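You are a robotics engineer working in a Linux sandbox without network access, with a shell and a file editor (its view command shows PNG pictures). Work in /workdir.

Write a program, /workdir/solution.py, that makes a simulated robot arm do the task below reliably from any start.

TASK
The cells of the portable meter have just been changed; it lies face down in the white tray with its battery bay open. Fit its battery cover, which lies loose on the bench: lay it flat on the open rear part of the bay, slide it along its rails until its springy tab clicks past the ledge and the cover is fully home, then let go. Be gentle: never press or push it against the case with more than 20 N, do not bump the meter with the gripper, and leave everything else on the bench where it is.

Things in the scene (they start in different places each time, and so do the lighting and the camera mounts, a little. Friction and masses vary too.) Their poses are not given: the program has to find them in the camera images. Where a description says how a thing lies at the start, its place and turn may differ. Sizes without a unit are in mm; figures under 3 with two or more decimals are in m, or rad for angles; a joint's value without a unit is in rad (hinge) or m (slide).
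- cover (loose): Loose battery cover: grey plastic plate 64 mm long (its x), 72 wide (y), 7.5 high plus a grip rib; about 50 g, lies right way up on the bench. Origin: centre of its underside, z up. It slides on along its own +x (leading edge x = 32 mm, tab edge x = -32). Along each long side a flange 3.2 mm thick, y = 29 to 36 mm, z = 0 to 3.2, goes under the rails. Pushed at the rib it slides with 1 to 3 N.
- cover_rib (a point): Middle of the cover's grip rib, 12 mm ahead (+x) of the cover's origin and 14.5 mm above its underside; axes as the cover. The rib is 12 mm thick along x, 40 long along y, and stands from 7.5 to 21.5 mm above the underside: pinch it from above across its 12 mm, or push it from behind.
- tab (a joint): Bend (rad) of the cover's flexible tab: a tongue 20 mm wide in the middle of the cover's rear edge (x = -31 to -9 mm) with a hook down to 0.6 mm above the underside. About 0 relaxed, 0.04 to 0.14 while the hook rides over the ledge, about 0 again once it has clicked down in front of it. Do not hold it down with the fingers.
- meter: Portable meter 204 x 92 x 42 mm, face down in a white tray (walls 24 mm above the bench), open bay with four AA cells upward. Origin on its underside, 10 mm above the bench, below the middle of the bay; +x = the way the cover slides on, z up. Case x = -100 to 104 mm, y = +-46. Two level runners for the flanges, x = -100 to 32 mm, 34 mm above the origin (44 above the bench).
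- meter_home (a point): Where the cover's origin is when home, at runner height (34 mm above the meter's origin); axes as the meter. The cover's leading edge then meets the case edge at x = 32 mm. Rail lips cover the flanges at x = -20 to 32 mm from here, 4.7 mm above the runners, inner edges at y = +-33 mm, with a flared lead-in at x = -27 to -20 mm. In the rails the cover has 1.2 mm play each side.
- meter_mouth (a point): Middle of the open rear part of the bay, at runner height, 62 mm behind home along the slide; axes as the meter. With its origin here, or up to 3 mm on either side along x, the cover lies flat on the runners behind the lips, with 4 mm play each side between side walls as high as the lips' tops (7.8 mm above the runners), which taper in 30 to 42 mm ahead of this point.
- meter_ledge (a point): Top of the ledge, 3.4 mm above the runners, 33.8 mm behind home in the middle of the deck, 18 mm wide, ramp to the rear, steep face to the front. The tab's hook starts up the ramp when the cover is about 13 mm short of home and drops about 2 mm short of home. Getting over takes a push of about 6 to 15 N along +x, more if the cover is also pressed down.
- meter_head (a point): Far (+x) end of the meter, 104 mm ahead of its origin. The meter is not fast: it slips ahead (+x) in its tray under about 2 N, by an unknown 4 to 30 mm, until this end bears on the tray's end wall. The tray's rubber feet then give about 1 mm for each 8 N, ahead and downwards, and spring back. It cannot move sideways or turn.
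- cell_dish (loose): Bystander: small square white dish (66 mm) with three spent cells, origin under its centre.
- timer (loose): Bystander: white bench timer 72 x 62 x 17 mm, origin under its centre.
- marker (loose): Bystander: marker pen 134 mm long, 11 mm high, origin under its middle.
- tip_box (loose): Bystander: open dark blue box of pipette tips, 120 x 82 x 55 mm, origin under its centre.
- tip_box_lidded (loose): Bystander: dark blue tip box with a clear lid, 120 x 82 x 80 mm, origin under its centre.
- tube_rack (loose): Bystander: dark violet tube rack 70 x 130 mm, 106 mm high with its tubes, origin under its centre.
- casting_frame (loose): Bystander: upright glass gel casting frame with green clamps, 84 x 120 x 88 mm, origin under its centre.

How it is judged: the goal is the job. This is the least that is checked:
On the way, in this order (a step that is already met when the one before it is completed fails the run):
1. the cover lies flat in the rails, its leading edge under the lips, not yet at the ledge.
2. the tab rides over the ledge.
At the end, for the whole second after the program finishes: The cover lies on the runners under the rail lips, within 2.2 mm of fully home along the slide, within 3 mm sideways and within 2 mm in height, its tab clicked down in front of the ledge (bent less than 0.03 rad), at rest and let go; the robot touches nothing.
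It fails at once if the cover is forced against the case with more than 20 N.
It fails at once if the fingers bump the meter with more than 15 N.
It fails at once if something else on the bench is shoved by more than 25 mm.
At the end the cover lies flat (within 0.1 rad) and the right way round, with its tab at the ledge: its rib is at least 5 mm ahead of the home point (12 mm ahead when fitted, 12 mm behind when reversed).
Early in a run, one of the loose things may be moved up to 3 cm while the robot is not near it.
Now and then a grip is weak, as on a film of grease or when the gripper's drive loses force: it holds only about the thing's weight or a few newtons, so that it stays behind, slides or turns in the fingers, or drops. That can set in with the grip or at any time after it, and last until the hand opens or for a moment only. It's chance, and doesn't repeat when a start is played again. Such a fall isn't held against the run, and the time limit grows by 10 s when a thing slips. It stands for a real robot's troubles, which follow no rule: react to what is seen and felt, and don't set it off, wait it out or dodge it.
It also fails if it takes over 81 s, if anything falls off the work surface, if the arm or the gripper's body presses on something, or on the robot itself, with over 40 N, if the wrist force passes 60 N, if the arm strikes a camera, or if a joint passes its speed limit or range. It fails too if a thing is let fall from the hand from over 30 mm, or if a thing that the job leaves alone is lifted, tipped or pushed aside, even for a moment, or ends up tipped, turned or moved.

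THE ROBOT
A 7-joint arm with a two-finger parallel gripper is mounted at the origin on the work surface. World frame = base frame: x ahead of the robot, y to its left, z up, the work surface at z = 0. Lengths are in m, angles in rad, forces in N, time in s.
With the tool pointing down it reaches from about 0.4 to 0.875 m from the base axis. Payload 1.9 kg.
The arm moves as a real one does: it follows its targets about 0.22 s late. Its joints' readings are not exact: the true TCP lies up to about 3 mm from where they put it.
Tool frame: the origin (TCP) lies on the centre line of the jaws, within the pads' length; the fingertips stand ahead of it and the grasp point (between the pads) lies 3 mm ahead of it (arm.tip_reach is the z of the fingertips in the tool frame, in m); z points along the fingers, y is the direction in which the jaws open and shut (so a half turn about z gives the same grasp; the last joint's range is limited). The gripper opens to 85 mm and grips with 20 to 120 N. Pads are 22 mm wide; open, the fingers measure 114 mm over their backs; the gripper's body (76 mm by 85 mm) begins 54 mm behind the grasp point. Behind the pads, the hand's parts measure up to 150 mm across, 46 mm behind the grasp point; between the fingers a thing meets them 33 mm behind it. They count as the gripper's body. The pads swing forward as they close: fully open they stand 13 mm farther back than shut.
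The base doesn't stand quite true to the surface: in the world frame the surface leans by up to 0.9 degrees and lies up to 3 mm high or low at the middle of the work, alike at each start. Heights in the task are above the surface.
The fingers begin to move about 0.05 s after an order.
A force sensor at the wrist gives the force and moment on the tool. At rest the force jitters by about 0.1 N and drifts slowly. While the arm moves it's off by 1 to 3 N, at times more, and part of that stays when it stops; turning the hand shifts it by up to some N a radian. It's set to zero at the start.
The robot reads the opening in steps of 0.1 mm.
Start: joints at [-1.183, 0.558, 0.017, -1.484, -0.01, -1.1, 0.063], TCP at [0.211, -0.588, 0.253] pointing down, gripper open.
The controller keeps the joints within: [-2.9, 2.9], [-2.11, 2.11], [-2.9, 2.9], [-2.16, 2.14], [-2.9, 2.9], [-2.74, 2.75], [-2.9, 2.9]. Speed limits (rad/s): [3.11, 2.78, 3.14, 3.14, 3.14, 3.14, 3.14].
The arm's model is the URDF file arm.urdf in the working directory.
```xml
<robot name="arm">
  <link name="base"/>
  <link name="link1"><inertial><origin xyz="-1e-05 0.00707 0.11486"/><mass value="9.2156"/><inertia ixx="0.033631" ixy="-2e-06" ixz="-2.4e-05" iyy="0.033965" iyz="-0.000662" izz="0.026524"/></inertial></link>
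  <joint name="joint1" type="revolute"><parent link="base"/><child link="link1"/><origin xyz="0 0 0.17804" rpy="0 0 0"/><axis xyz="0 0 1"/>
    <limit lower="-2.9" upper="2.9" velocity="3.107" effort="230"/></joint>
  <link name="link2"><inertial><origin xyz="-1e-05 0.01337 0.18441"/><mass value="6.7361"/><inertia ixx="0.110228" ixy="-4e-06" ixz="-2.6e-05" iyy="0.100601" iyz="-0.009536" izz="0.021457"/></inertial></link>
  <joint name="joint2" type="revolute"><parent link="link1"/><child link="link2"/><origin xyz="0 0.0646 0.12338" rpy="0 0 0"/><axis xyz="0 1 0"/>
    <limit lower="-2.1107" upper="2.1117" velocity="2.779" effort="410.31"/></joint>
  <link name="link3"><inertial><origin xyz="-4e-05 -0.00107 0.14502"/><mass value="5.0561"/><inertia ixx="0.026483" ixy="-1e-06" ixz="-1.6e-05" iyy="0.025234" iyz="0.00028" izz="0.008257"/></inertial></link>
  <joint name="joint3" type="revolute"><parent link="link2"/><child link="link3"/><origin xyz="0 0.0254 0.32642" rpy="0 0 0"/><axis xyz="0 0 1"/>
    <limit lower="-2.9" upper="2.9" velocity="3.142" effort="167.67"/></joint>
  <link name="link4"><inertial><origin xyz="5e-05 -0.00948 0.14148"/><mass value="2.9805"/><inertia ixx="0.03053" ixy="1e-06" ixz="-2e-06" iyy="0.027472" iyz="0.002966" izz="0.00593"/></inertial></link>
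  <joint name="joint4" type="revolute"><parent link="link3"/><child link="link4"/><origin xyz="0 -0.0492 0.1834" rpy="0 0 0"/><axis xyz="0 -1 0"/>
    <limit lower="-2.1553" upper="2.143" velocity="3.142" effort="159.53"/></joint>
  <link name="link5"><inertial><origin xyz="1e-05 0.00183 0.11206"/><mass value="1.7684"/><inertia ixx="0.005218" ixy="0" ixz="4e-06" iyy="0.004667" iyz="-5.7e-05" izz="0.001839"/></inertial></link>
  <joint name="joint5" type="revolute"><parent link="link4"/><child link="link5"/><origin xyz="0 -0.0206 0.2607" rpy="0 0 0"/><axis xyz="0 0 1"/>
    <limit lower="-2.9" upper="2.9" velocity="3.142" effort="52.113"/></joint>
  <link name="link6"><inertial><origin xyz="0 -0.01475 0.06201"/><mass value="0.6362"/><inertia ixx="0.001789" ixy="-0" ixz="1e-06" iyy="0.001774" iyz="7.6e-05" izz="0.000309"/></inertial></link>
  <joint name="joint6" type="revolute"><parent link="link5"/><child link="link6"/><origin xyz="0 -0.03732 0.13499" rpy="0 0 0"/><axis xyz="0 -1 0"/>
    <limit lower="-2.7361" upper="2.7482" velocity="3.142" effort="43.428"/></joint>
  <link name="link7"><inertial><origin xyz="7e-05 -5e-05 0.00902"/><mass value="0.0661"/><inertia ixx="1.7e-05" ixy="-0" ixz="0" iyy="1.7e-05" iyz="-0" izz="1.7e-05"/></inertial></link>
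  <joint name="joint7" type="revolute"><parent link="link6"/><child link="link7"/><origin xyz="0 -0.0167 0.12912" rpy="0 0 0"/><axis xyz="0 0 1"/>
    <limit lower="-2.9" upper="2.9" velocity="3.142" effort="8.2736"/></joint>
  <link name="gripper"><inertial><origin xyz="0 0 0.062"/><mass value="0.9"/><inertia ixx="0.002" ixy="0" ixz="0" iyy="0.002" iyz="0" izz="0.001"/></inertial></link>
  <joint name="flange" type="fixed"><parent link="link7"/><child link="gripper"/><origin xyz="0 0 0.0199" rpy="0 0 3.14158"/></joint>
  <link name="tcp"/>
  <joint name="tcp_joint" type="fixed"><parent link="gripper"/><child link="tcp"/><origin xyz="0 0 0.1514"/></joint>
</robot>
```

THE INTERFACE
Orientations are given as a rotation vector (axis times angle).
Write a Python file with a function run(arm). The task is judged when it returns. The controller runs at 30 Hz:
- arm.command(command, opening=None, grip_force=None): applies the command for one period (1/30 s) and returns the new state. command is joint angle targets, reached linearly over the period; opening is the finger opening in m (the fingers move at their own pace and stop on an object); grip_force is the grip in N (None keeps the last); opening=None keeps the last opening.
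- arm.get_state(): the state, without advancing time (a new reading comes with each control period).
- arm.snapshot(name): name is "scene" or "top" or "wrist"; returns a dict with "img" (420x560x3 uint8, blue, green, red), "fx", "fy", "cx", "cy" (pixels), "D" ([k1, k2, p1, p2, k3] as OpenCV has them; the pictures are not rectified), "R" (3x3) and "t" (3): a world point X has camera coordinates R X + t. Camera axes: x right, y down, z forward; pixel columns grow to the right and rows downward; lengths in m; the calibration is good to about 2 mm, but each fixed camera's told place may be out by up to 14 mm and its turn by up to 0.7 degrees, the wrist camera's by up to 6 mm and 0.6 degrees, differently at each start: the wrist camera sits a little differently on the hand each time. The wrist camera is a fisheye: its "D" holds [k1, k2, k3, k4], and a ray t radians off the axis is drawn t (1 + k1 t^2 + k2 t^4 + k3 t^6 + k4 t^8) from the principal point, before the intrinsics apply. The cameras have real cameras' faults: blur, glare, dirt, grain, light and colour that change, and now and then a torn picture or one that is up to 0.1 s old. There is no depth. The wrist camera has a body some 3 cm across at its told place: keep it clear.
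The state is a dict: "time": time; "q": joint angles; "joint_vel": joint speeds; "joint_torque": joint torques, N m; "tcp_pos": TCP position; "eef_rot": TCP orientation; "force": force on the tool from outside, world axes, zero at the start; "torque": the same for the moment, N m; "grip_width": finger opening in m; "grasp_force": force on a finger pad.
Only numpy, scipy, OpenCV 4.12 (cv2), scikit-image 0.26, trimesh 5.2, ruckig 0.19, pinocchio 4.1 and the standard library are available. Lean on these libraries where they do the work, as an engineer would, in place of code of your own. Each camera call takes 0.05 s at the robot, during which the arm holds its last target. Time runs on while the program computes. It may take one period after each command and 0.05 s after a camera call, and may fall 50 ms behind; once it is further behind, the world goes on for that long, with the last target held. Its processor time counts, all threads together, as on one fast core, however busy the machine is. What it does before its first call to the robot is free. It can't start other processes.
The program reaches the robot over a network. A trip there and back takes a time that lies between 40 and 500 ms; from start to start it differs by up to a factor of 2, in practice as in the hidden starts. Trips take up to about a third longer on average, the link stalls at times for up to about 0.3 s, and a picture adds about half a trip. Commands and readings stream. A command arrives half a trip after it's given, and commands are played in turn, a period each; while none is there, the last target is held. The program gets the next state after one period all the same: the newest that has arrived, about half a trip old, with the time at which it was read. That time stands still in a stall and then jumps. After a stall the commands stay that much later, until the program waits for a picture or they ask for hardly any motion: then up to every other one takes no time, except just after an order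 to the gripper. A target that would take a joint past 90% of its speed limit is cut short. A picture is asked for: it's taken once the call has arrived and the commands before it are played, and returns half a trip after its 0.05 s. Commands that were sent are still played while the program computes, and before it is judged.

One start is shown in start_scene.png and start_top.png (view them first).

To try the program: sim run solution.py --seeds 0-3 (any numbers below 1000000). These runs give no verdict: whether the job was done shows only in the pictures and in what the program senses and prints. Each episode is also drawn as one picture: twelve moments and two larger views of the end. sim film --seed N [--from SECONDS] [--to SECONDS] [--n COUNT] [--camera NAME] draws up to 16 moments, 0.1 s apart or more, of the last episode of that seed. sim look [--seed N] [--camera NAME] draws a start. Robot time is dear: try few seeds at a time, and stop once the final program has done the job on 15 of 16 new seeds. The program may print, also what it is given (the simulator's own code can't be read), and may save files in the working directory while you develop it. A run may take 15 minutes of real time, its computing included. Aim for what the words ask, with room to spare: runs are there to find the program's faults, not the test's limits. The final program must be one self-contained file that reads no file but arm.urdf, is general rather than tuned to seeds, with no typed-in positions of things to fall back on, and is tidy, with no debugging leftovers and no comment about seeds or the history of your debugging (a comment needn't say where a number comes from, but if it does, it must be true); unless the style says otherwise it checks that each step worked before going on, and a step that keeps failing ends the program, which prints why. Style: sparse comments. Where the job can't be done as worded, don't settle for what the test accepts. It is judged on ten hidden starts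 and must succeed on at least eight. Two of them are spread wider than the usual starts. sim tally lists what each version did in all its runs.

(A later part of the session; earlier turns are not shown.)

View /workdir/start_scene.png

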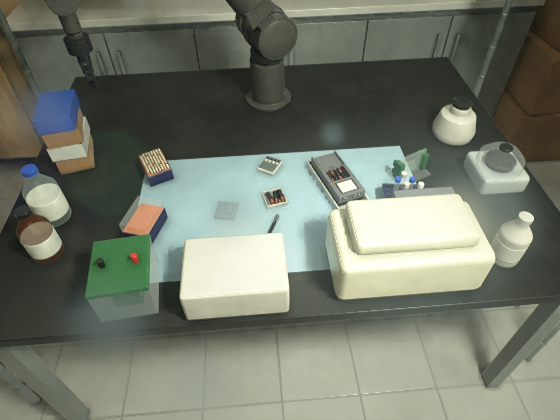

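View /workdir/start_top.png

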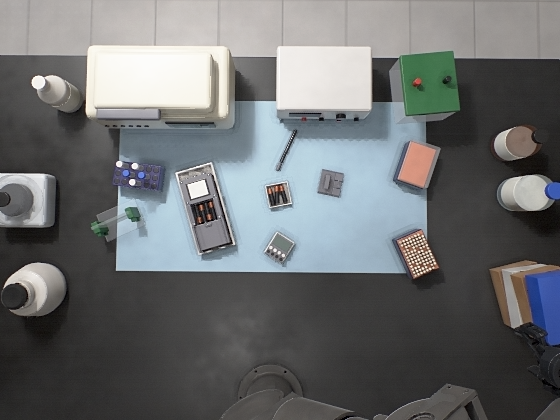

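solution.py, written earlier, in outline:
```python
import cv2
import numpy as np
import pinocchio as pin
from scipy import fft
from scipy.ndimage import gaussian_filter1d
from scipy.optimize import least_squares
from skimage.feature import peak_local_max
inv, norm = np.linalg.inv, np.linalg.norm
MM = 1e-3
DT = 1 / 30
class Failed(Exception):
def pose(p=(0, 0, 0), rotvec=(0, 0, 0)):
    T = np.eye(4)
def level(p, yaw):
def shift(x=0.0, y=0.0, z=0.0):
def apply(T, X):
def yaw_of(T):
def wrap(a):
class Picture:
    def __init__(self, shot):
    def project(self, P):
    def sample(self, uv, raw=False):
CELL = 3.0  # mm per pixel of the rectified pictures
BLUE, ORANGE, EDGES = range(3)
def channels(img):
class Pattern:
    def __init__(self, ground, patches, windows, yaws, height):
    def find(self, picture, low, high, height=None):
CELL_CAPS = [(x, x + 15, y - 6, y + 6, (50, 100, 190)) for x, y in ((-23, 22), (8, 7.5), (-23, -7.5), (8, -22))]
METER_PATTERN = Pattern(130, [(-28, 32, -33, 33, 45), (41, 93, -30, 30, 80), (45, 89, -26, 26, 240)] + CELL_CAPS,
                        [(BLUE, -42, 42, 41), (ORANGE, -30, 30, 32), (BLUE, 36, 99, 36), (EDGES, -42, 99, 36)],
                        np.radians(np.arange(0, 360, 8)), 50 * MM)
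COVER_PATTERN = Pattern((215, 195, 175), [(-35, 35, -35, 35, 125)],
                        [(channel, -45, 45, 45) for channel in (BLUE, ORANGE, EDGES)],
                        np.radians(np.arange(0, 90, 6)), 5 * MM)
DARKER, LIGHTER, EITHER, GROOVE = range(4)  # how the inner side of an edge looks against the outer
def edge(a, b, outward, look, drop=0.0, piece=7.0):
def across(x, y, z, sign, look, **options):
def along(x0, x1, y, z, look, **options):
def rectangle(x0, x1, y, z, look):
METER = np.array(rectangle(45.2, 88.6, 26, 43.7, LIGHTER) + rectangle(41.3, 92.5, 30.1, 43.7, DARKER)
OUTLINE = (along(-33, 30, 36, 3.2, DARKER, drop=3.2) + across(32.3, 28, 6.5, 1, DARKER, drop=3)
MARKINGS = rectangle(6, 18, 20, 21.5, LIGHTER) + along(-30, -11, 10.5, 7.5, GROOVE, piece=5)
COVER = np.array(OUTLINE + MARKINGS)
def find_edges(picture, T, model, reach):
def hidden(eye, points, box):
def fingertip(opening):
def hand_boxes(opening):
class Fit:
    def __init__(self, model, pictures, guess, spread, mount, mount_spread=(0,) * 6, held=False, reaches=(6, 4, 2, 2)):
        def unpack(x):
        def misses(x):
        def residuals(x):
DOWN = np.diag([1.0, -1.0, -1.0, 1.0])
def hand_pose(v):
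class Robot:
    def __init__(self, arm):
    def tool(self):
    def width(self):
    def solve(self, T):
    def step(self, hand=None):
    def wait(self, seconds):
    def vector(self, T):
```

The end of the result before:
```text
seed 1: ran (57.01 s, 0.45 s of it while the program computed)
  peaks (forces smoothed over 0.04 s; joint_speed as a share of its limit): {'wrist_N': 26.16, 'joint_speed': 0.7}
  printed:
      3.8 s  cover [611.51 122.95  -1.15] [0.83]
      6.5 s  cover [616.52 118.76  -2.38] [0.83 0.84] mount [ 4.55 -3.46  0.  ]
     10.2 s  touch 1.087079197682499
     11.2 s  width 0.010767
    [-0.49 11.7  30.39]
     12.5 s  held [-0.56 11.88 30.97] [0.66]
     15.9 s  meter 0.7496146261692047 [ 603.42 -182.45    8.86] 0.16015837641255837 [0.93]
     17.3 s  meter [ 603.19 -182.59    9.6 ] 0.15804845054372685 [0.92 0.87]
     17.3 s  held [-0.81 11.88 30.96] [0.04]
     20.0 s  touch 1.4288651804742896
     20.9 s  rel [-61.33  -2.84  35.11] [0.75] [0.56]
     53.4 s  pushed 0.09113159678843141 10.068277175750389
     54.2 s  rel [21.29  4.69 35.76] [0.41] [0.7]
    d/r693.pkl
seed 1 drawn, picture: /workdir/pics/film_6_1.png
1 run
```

```bash
cd /workdir; cat > plot.py <<'E'
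import sys,pickle
from solution import *
np.set_printoptions(precision=2,suppress=True,linewidth=180)
def load(f):
    pics,log=pickle.load(open(f,'rb'))
    class A:
        def get_state(s):return log[0][2]
    r=Robot(A());C=[]
    for q,k,s in log:
        pin.framesForwardKinematics(r.model,r.data,q);C.append(r.data.oMf[r.frame].translation.copy())
    return pics,log,np.array(C),*[np.array([s[k] for _,_,s in log]) for k in('time','tcp_pos','force','grip_width')]
def graph(t,Y,names,w=1600,h=260):
    im=np.full((h,w,3),255,'u1');Y=np.array(Y);lo,hi=Y.min(),Y.max()+1e-9
    st=min(s for s in(.1,.2,.5,1,2,5,10,20,50,100,1e9) if (hi-lo)/s<12)
    for v in np.arange(np.ceil(lo/st)*st,hi,st):
        y=int((hi-v)/(hi-lo)*(h-10)+5);cv2.line(im,(0,y),(w,y),(220,)*3);cv2.putText(im,f'{v:.4g}',(0,y),0,.4,0)
    for v in range(int(t[0])+1,int(t[-1])+1):
        x=int((v-t[0])/(t[-1]-t[0])*w);cv2.line(im,(x,0),(x,h),(220,)*3);cv2.putText(im,str(v),(x,h-3),0,.4,0)
    for i,(y,n) in enumerate(zip(Y,names)):
        c=[(0,0,220),(0,150,0),(220,0,0),(0,0,0)][i];cv2.polylines(im,[np.c_[(t-t[0])/(t[-1]-t[0])*w,(hi-y)/(hi-lo)*(h-10)+5].astype('i4')],False,c);cv2.putText(im,n,(60+110*i,15),0,.5,c)
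    return im
if __name__=='__main__':
    pics,log,C,t,P,F,W=load(sys.argv[1]);I=[]
    for a in sys.argv[2:]:
        t0,t1=map(float,a.split('-'));i=(t>t0)&(t<t1);d=C[i][-1]-C[i][0]
        if np.hypot(*d[:2])>.02:
            R=level((0,0,0),np.arctan2(d[1],d[0]))[:3,:3];c,p,f=(C[i]-C[i][0])@R*1e3,(P[i]-C[i][0])@R*1e3,(F[i]-F[i][0])@R
            I+=[graph(t[i],[c[:,0],p[:,0]],['cmd','x']),graph(t[i],np.vstack([(c-p).T,W[i]*1e3-W[i][0]*1e3]),['ex','ey','ez','w']),graph(t[i],f.T,'xyz',h=400)]
        else:I+=[np.hstack([graph(t[i],[C[i,2]*1e3,P[i,2]*1e3],['cmd','z'],w=800),graph(t[i],(F[i]-F[i][0]).T,'xyz',w=800)])]
    cv2.imwrite('m.png',np.vstack(I))
    J=[cv2.resize(c['img'][130:300,170:390],None,fx=2.2,fy=2.2,interpolation=cv2.INTER_CUBIC) for c in pics if c['n']=='wrist'][1:]
    J+=[J[0]*0]*(-len(J)%4);cv2.imwrite('m2.png',np.vstack([np.hstack(J[i:i+4]) for i in range(0,len(J),4)]))
E
python plot.py d/r693.pkl 7.5-11.3 18-21 21-54
```

View /workdir/m.png

View /workdir/m2.png

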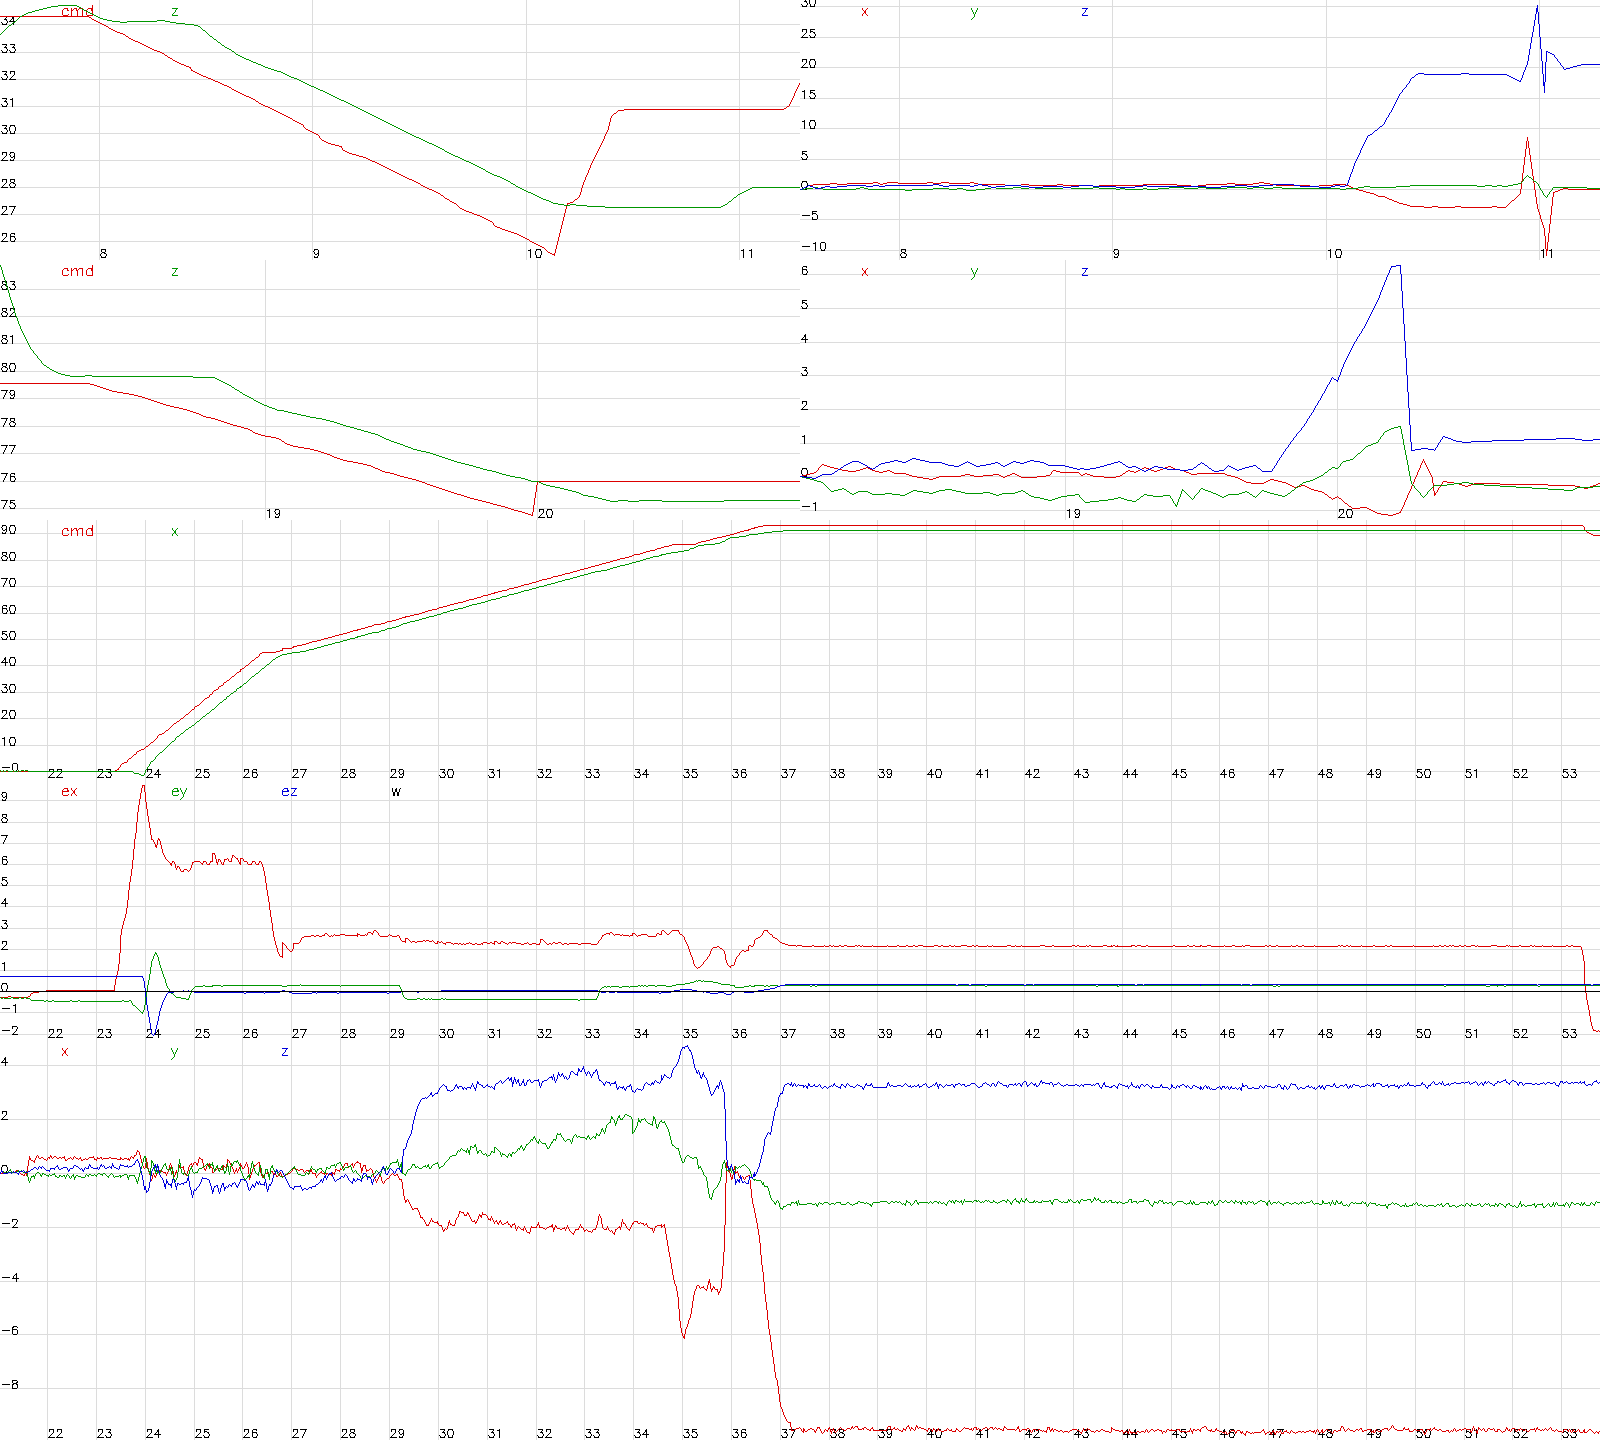

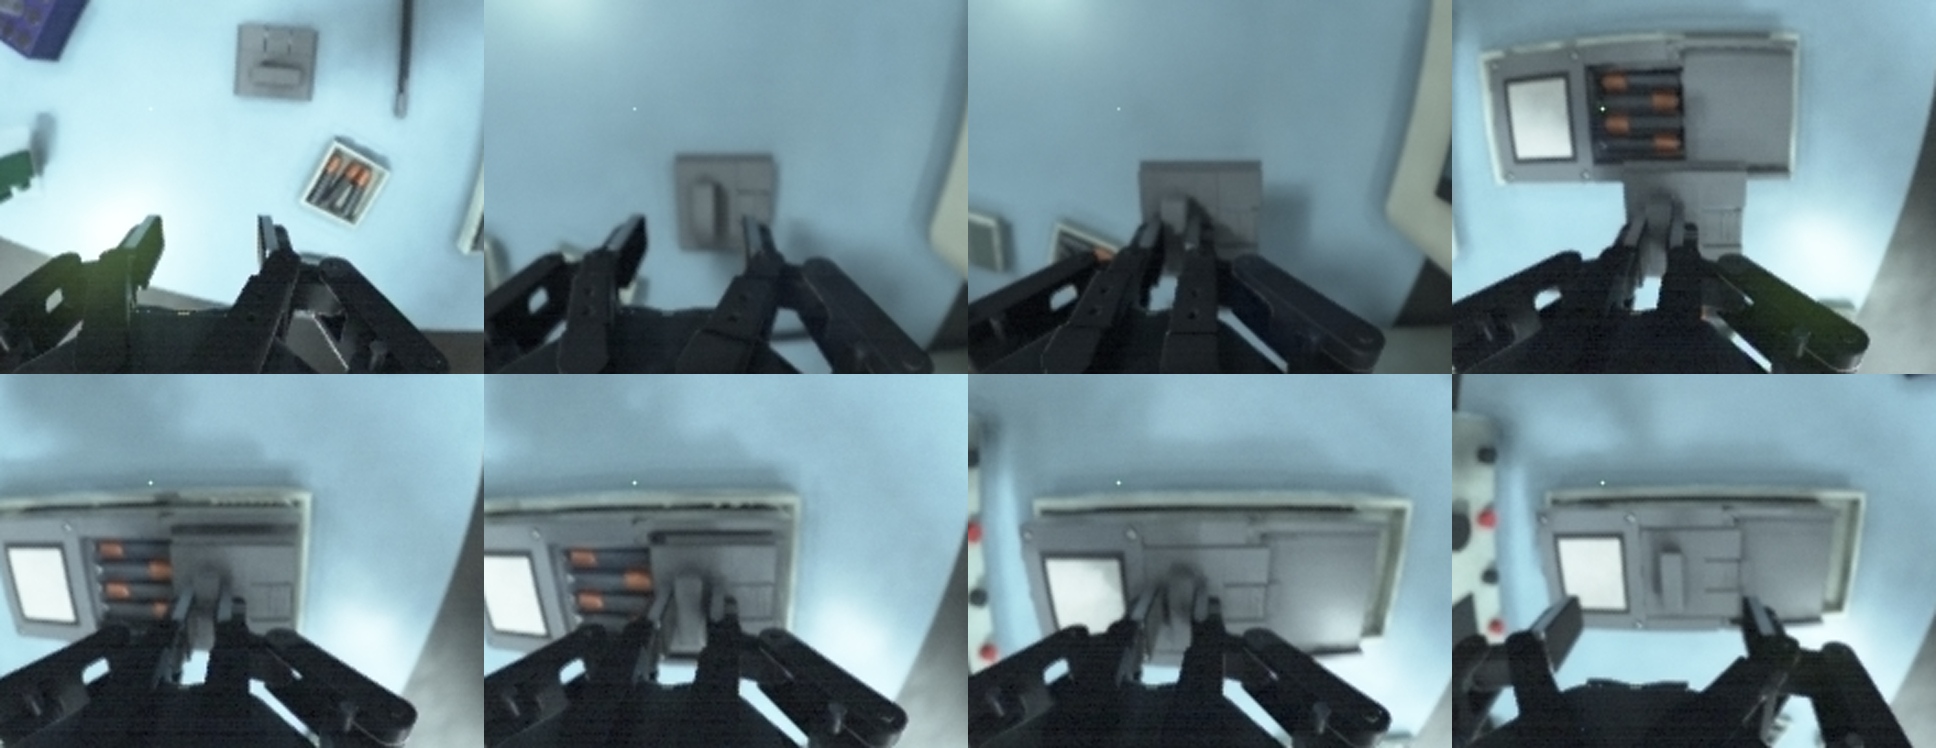

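```bash
cd /workdir; python - <<'E'
from plot import *
pics,log,C,t,P,F,W=load('d/r693.pkl')
Q=np.array([l[0] for l in log]);q=np.array([l[2]['q'] for l in log]);tau=np.array([l[2]['joint_torque'] for l in log])
I=[]
for a,b in((6.5,12.6),(17,25.5),(52.5,57)):
    i=(t>a)&(t<b)
    for j in (0,1,3,5):
        e=np.clip(Q[i,j]-Q[i,j][i.sum()//2],-.012,.012)*1e3;m=np.clip(q[i,j]-Q[i,j][i.sum()//2],-.012,.012)*1e3
        I.append(graph(t[i],[e,m],[f'cmd{j+1}','q'],w=660,h=300))
cv2.imwrite('m.png',np.hstack([np.vstack(I[k:k+4]) for k in(0,4,8)]))
for k in np.where((t>9.9)&(t<11.8))[0][::2]:print(round(t[k],2),C[k]*1e3,P[k]*1e3,F[k],tau[k,[1,3,5]],W[k])
E
```

View /workdir/m.png

```text
9.95 [604.7  116.68  26.31] [605.15 117.29  28.07] [-1.75  2.56  0.29] [-37.33  15.5    2.  ] 0.027972
10.02 [604.7  116.68  26.04] [605.17 117.3   27.81] [-1.66  2.65  0.14] [-37.35  14.89   1.97] 0.027972
10.08 [604.7  116.68  25.78] [605.19 117.32  27.55] [-1.35  2.49  0.41] [-37.38  14.25   1.99] 0.027972
10.13 [604.7  116.68  25.51] [605.22 117.32  27.4 ] [-2.06  2.58  3.99] [-36.78  13.73   2.09] 0.027972
10.22 [604.7  116.68  27.44] [605.25 117.29  27.36] [-2.91  2.75  8.99] [-32.89  13.19   2.37] 0.027972
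10.27 [604.7  116.68  28.13] [605.25 117.29  27.33] [-3.46  2.76 10.59] [-31.68  13.1    2.53] 0.027972
10.35 [604.7  116.68  29.51] [605.26 117.32  27.28] [-4.59  2.85 15.53] [-29.62  13.03   2.83] 0.027972
10.4 [604.7  116.68  30.63] [605.26 117.31  27.26] [-5.05  3.09 18.15] [-28.46  12.97   2.95] 0.027972
10.48 [604.7  116.68  30.9 ] [605.28 117.33  27.26] [-5.19  3.06 18.77] [-36.39  13.14   2.55] 0.027972
10.54 [604.7  116.68  30.9 ] [605.28 117.3   27.26] [-5.17  3.02 18.76] [-43.67  13.37   1.94] 0.027972
10.62 [604.7  116.68  30.9 ] [605.28 117.3   27.26] [-5.07  3.15 18.77] [-55.05  13.72   0.83] 0.027972
10.69 [604.7  116.68  30.9 ] [605.26 117.3   27.25] [-5.13  3.03 18.73] [-64.27  14.06  -0.27] 0.027972
10.76 [604.7  116.68  30.9 ] [605.28 117.3   27.27] [-5.24  3.03 18.72] [-68.72  14.22  -0.99] 0.027972
10.79 [604.7  116.68  30.9 ] [605.26 117.31  27.26] [-5.1   2.99 18.81] [-70.07  14.33  -1.24] 0.027972
10.84 [604.7  116.68  30.9 ] [605.27 117.28  27.24] [-5.13  2.98 18.72] [-71.48  14.36  -1.54] 0.027972
10.94 [604.7  116.68  30.9 ] [605.54 117.35  27.41] [ 6.36  4.76 20.6 ] [-72.11  14.44  -1.7 ] 0.025752
11.02 [604.7  116.68  30.9 ] [604.95 117.19  27.85] [-8.86  1.49 15.71] [-63.8   14.45  -0.1 ] 0.013653
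11.07 [604.7  116.68  30.9 ] [604.92 117.19  28.  ] [-2.69  2.82 21.94] [-65.87  14.5   -0.45] 0.010767
11.15 [604.7  116.68  30.9 ] [604.92 117.15  28.01] [-2.21  2.75 19.95] [-67.05  14.49  -0.5 ] 0.010767
11.21 [604.7  116.68  30.9 ] [604.92 117.2   28.01] [-2.25  2.69 20.34] [-67.09  14.5   -0.51] 0.010767
11.28 [604.7  116.68  31.9 ] [604.91 117.19  28.01] [-2.18  2.66 20.34] [-67.14  14.49  -0.52] 0.010767
11.36 [604.7  116.68  37.46] [604.91 117.18  27.99] [-2.22  2.72 20.41] [-67.15  14.54  -0.51] 0.010767
11.39 [604.7  116.68  48.66] [604.91 117.17  27.99] [-2.16  2.73 20.3 ] [-67.16  14.5   -0.52] 0.010767
11.48 [604.7  116.68  63.87] [604.91 117.17  28.  ] [-2.23  2.66 20.36] [-67.42  14.5   -0.53] 0.010767
11.56 [604.7  116.68  79.96] [604.91 117.17  28.  ] [-2.18  2.66 20.1 ] [-75.78  14.75  -1.05] 0.010767
11.62 [604.7  116.68  93.49] [604.77 117.21  28.25] [-1.02  2.58 -1.29] [-96.45  15.94  -2.55] 0.010767
11.68 [604.7  116.68 101.93] [603.63 116.91  30.1 ] [-1.76  2.05 -1.91] [-119.63   18.6    -2.5 ] 0.010767
11.74 [604.7  116.68 104.86] [602.11 116.52  35.15] [-1.13  2.23 -1.49] [-127.46   23.95   -2.43] 0.010767
11.78 [604.7  116.68 105.  ] [601.39 116.36  39.75] [-1.56  2.52 -1.5 ] [-124.28   28.48   -2.46] 0.010767
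```

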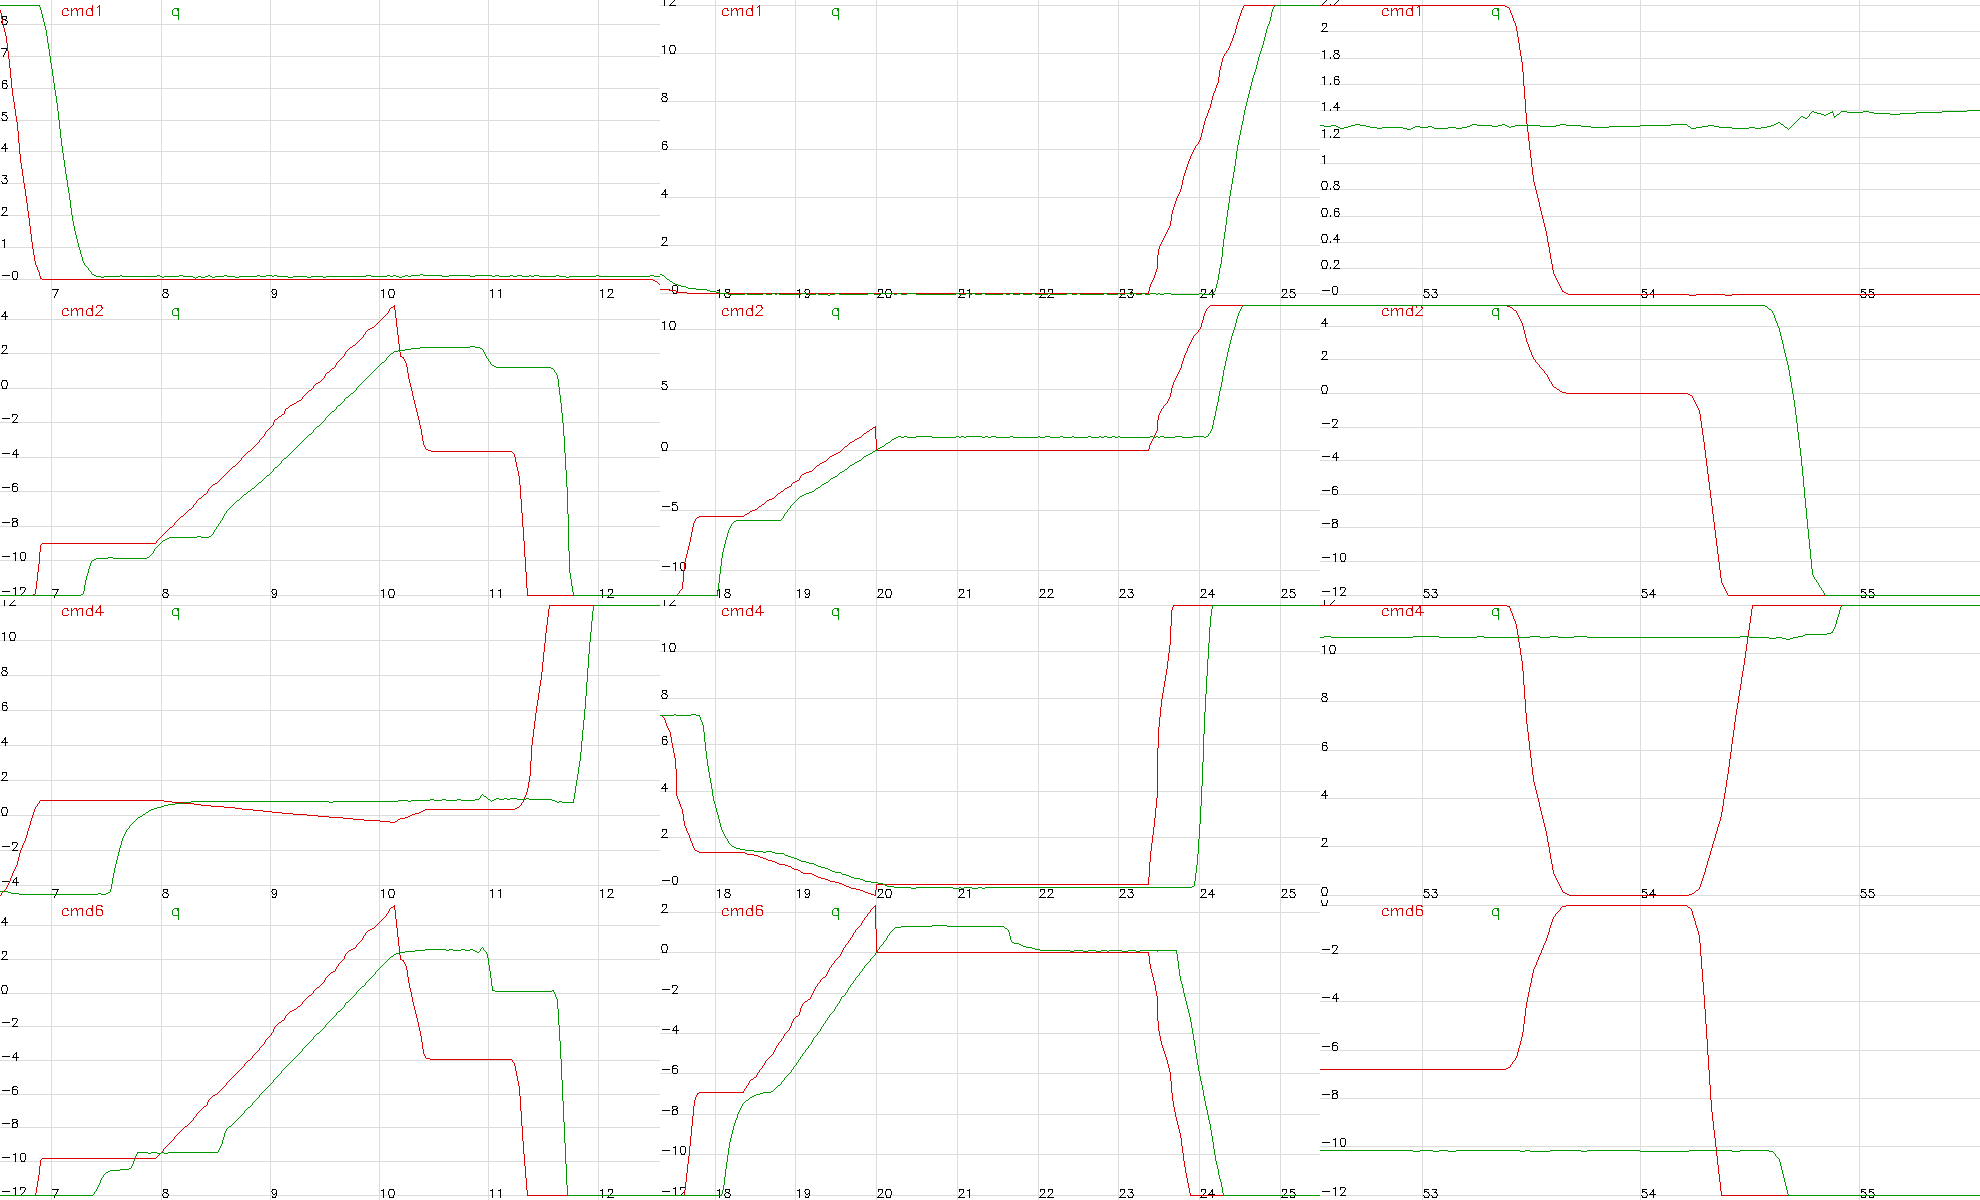

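```bash
cd /workdir; cat > ov.py <<'E'
from plot import *
def draw(p,T,model,z=8,c=(280,225),h=(75,45),reach=3):
    o=np.subtract(c,h);im=p.raw[o[1]:o[1]+2*h[1],o[0]:o[0]+2*h[0]];lo,hi=np.percentile(im,[3,90]);im=np.clip((im-lo)/(hi-lo)*230,0,255)
    im=cv2.resize(im.astype('u1'),None,fx=z,fy=z,interpolation=cv2.INTER_CUBIC)
    for T,model in zip(T,model):
        pt,n,pl,w=find_edges(p,T,model,reach);uv=p.project(apply(T,pt));m=uv+n*(pl-(uv*n).sum(1))[:,None]
        for a,b,k in zip(uv,m,w):
            cv2.circle(im,((a-o+.5)*z).astype(int),2,(0,0,255),-1)
            if k>4:cv2.circle(im,((b-o+.5)*z).astype(int),2,(0,255,0),-1)
    return im
E
python - <<'E'
from ov import *
pics,log,*_=load('d/r693.pkl');P=[Picture(c) for c in pics]
s=log[pics[1]['i']][2];H=inv(pose(s['tcp_pos'],s['eef_rot']))@P[1].camera
mount=H@shift(4.55,-3.46,0)
for p,c in zip(P,pics):p.tool=p.camera@inv(H);p.boxes=hand_boxes(log[c['i']][2]['grip_width'])
pinch=shift(12)@level((0,0,0),np.pi/2)@DOWN
f=Fit(COVER,[P[4]],inv(shift(z=30.5)@pinch),(1,4,1.5,.02,.01,.01),mount,held=True);print(f.pose,f.support)
m=np.vstack([COVER,along(-30,30,29,7.5,LIGHTER)])
I=[draw(P[k],[inv(mount)@f.pose],[m],z=6) for k in (4,5,6,7,8,9)]
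cv2.imwrite('m.png',np.vstack([np.hstack(I[k:k+2]) for k in (0,2,4)]))
E
```

View /workdir/m.png

```text
[[-0.    1.    0.   -0.  ]
 [ 1.    0.    0.   -0.01]
 [ 0.    0.   -1.    0.03]
 [ 0.    0.    0.    1.  ]] [0.37]
```

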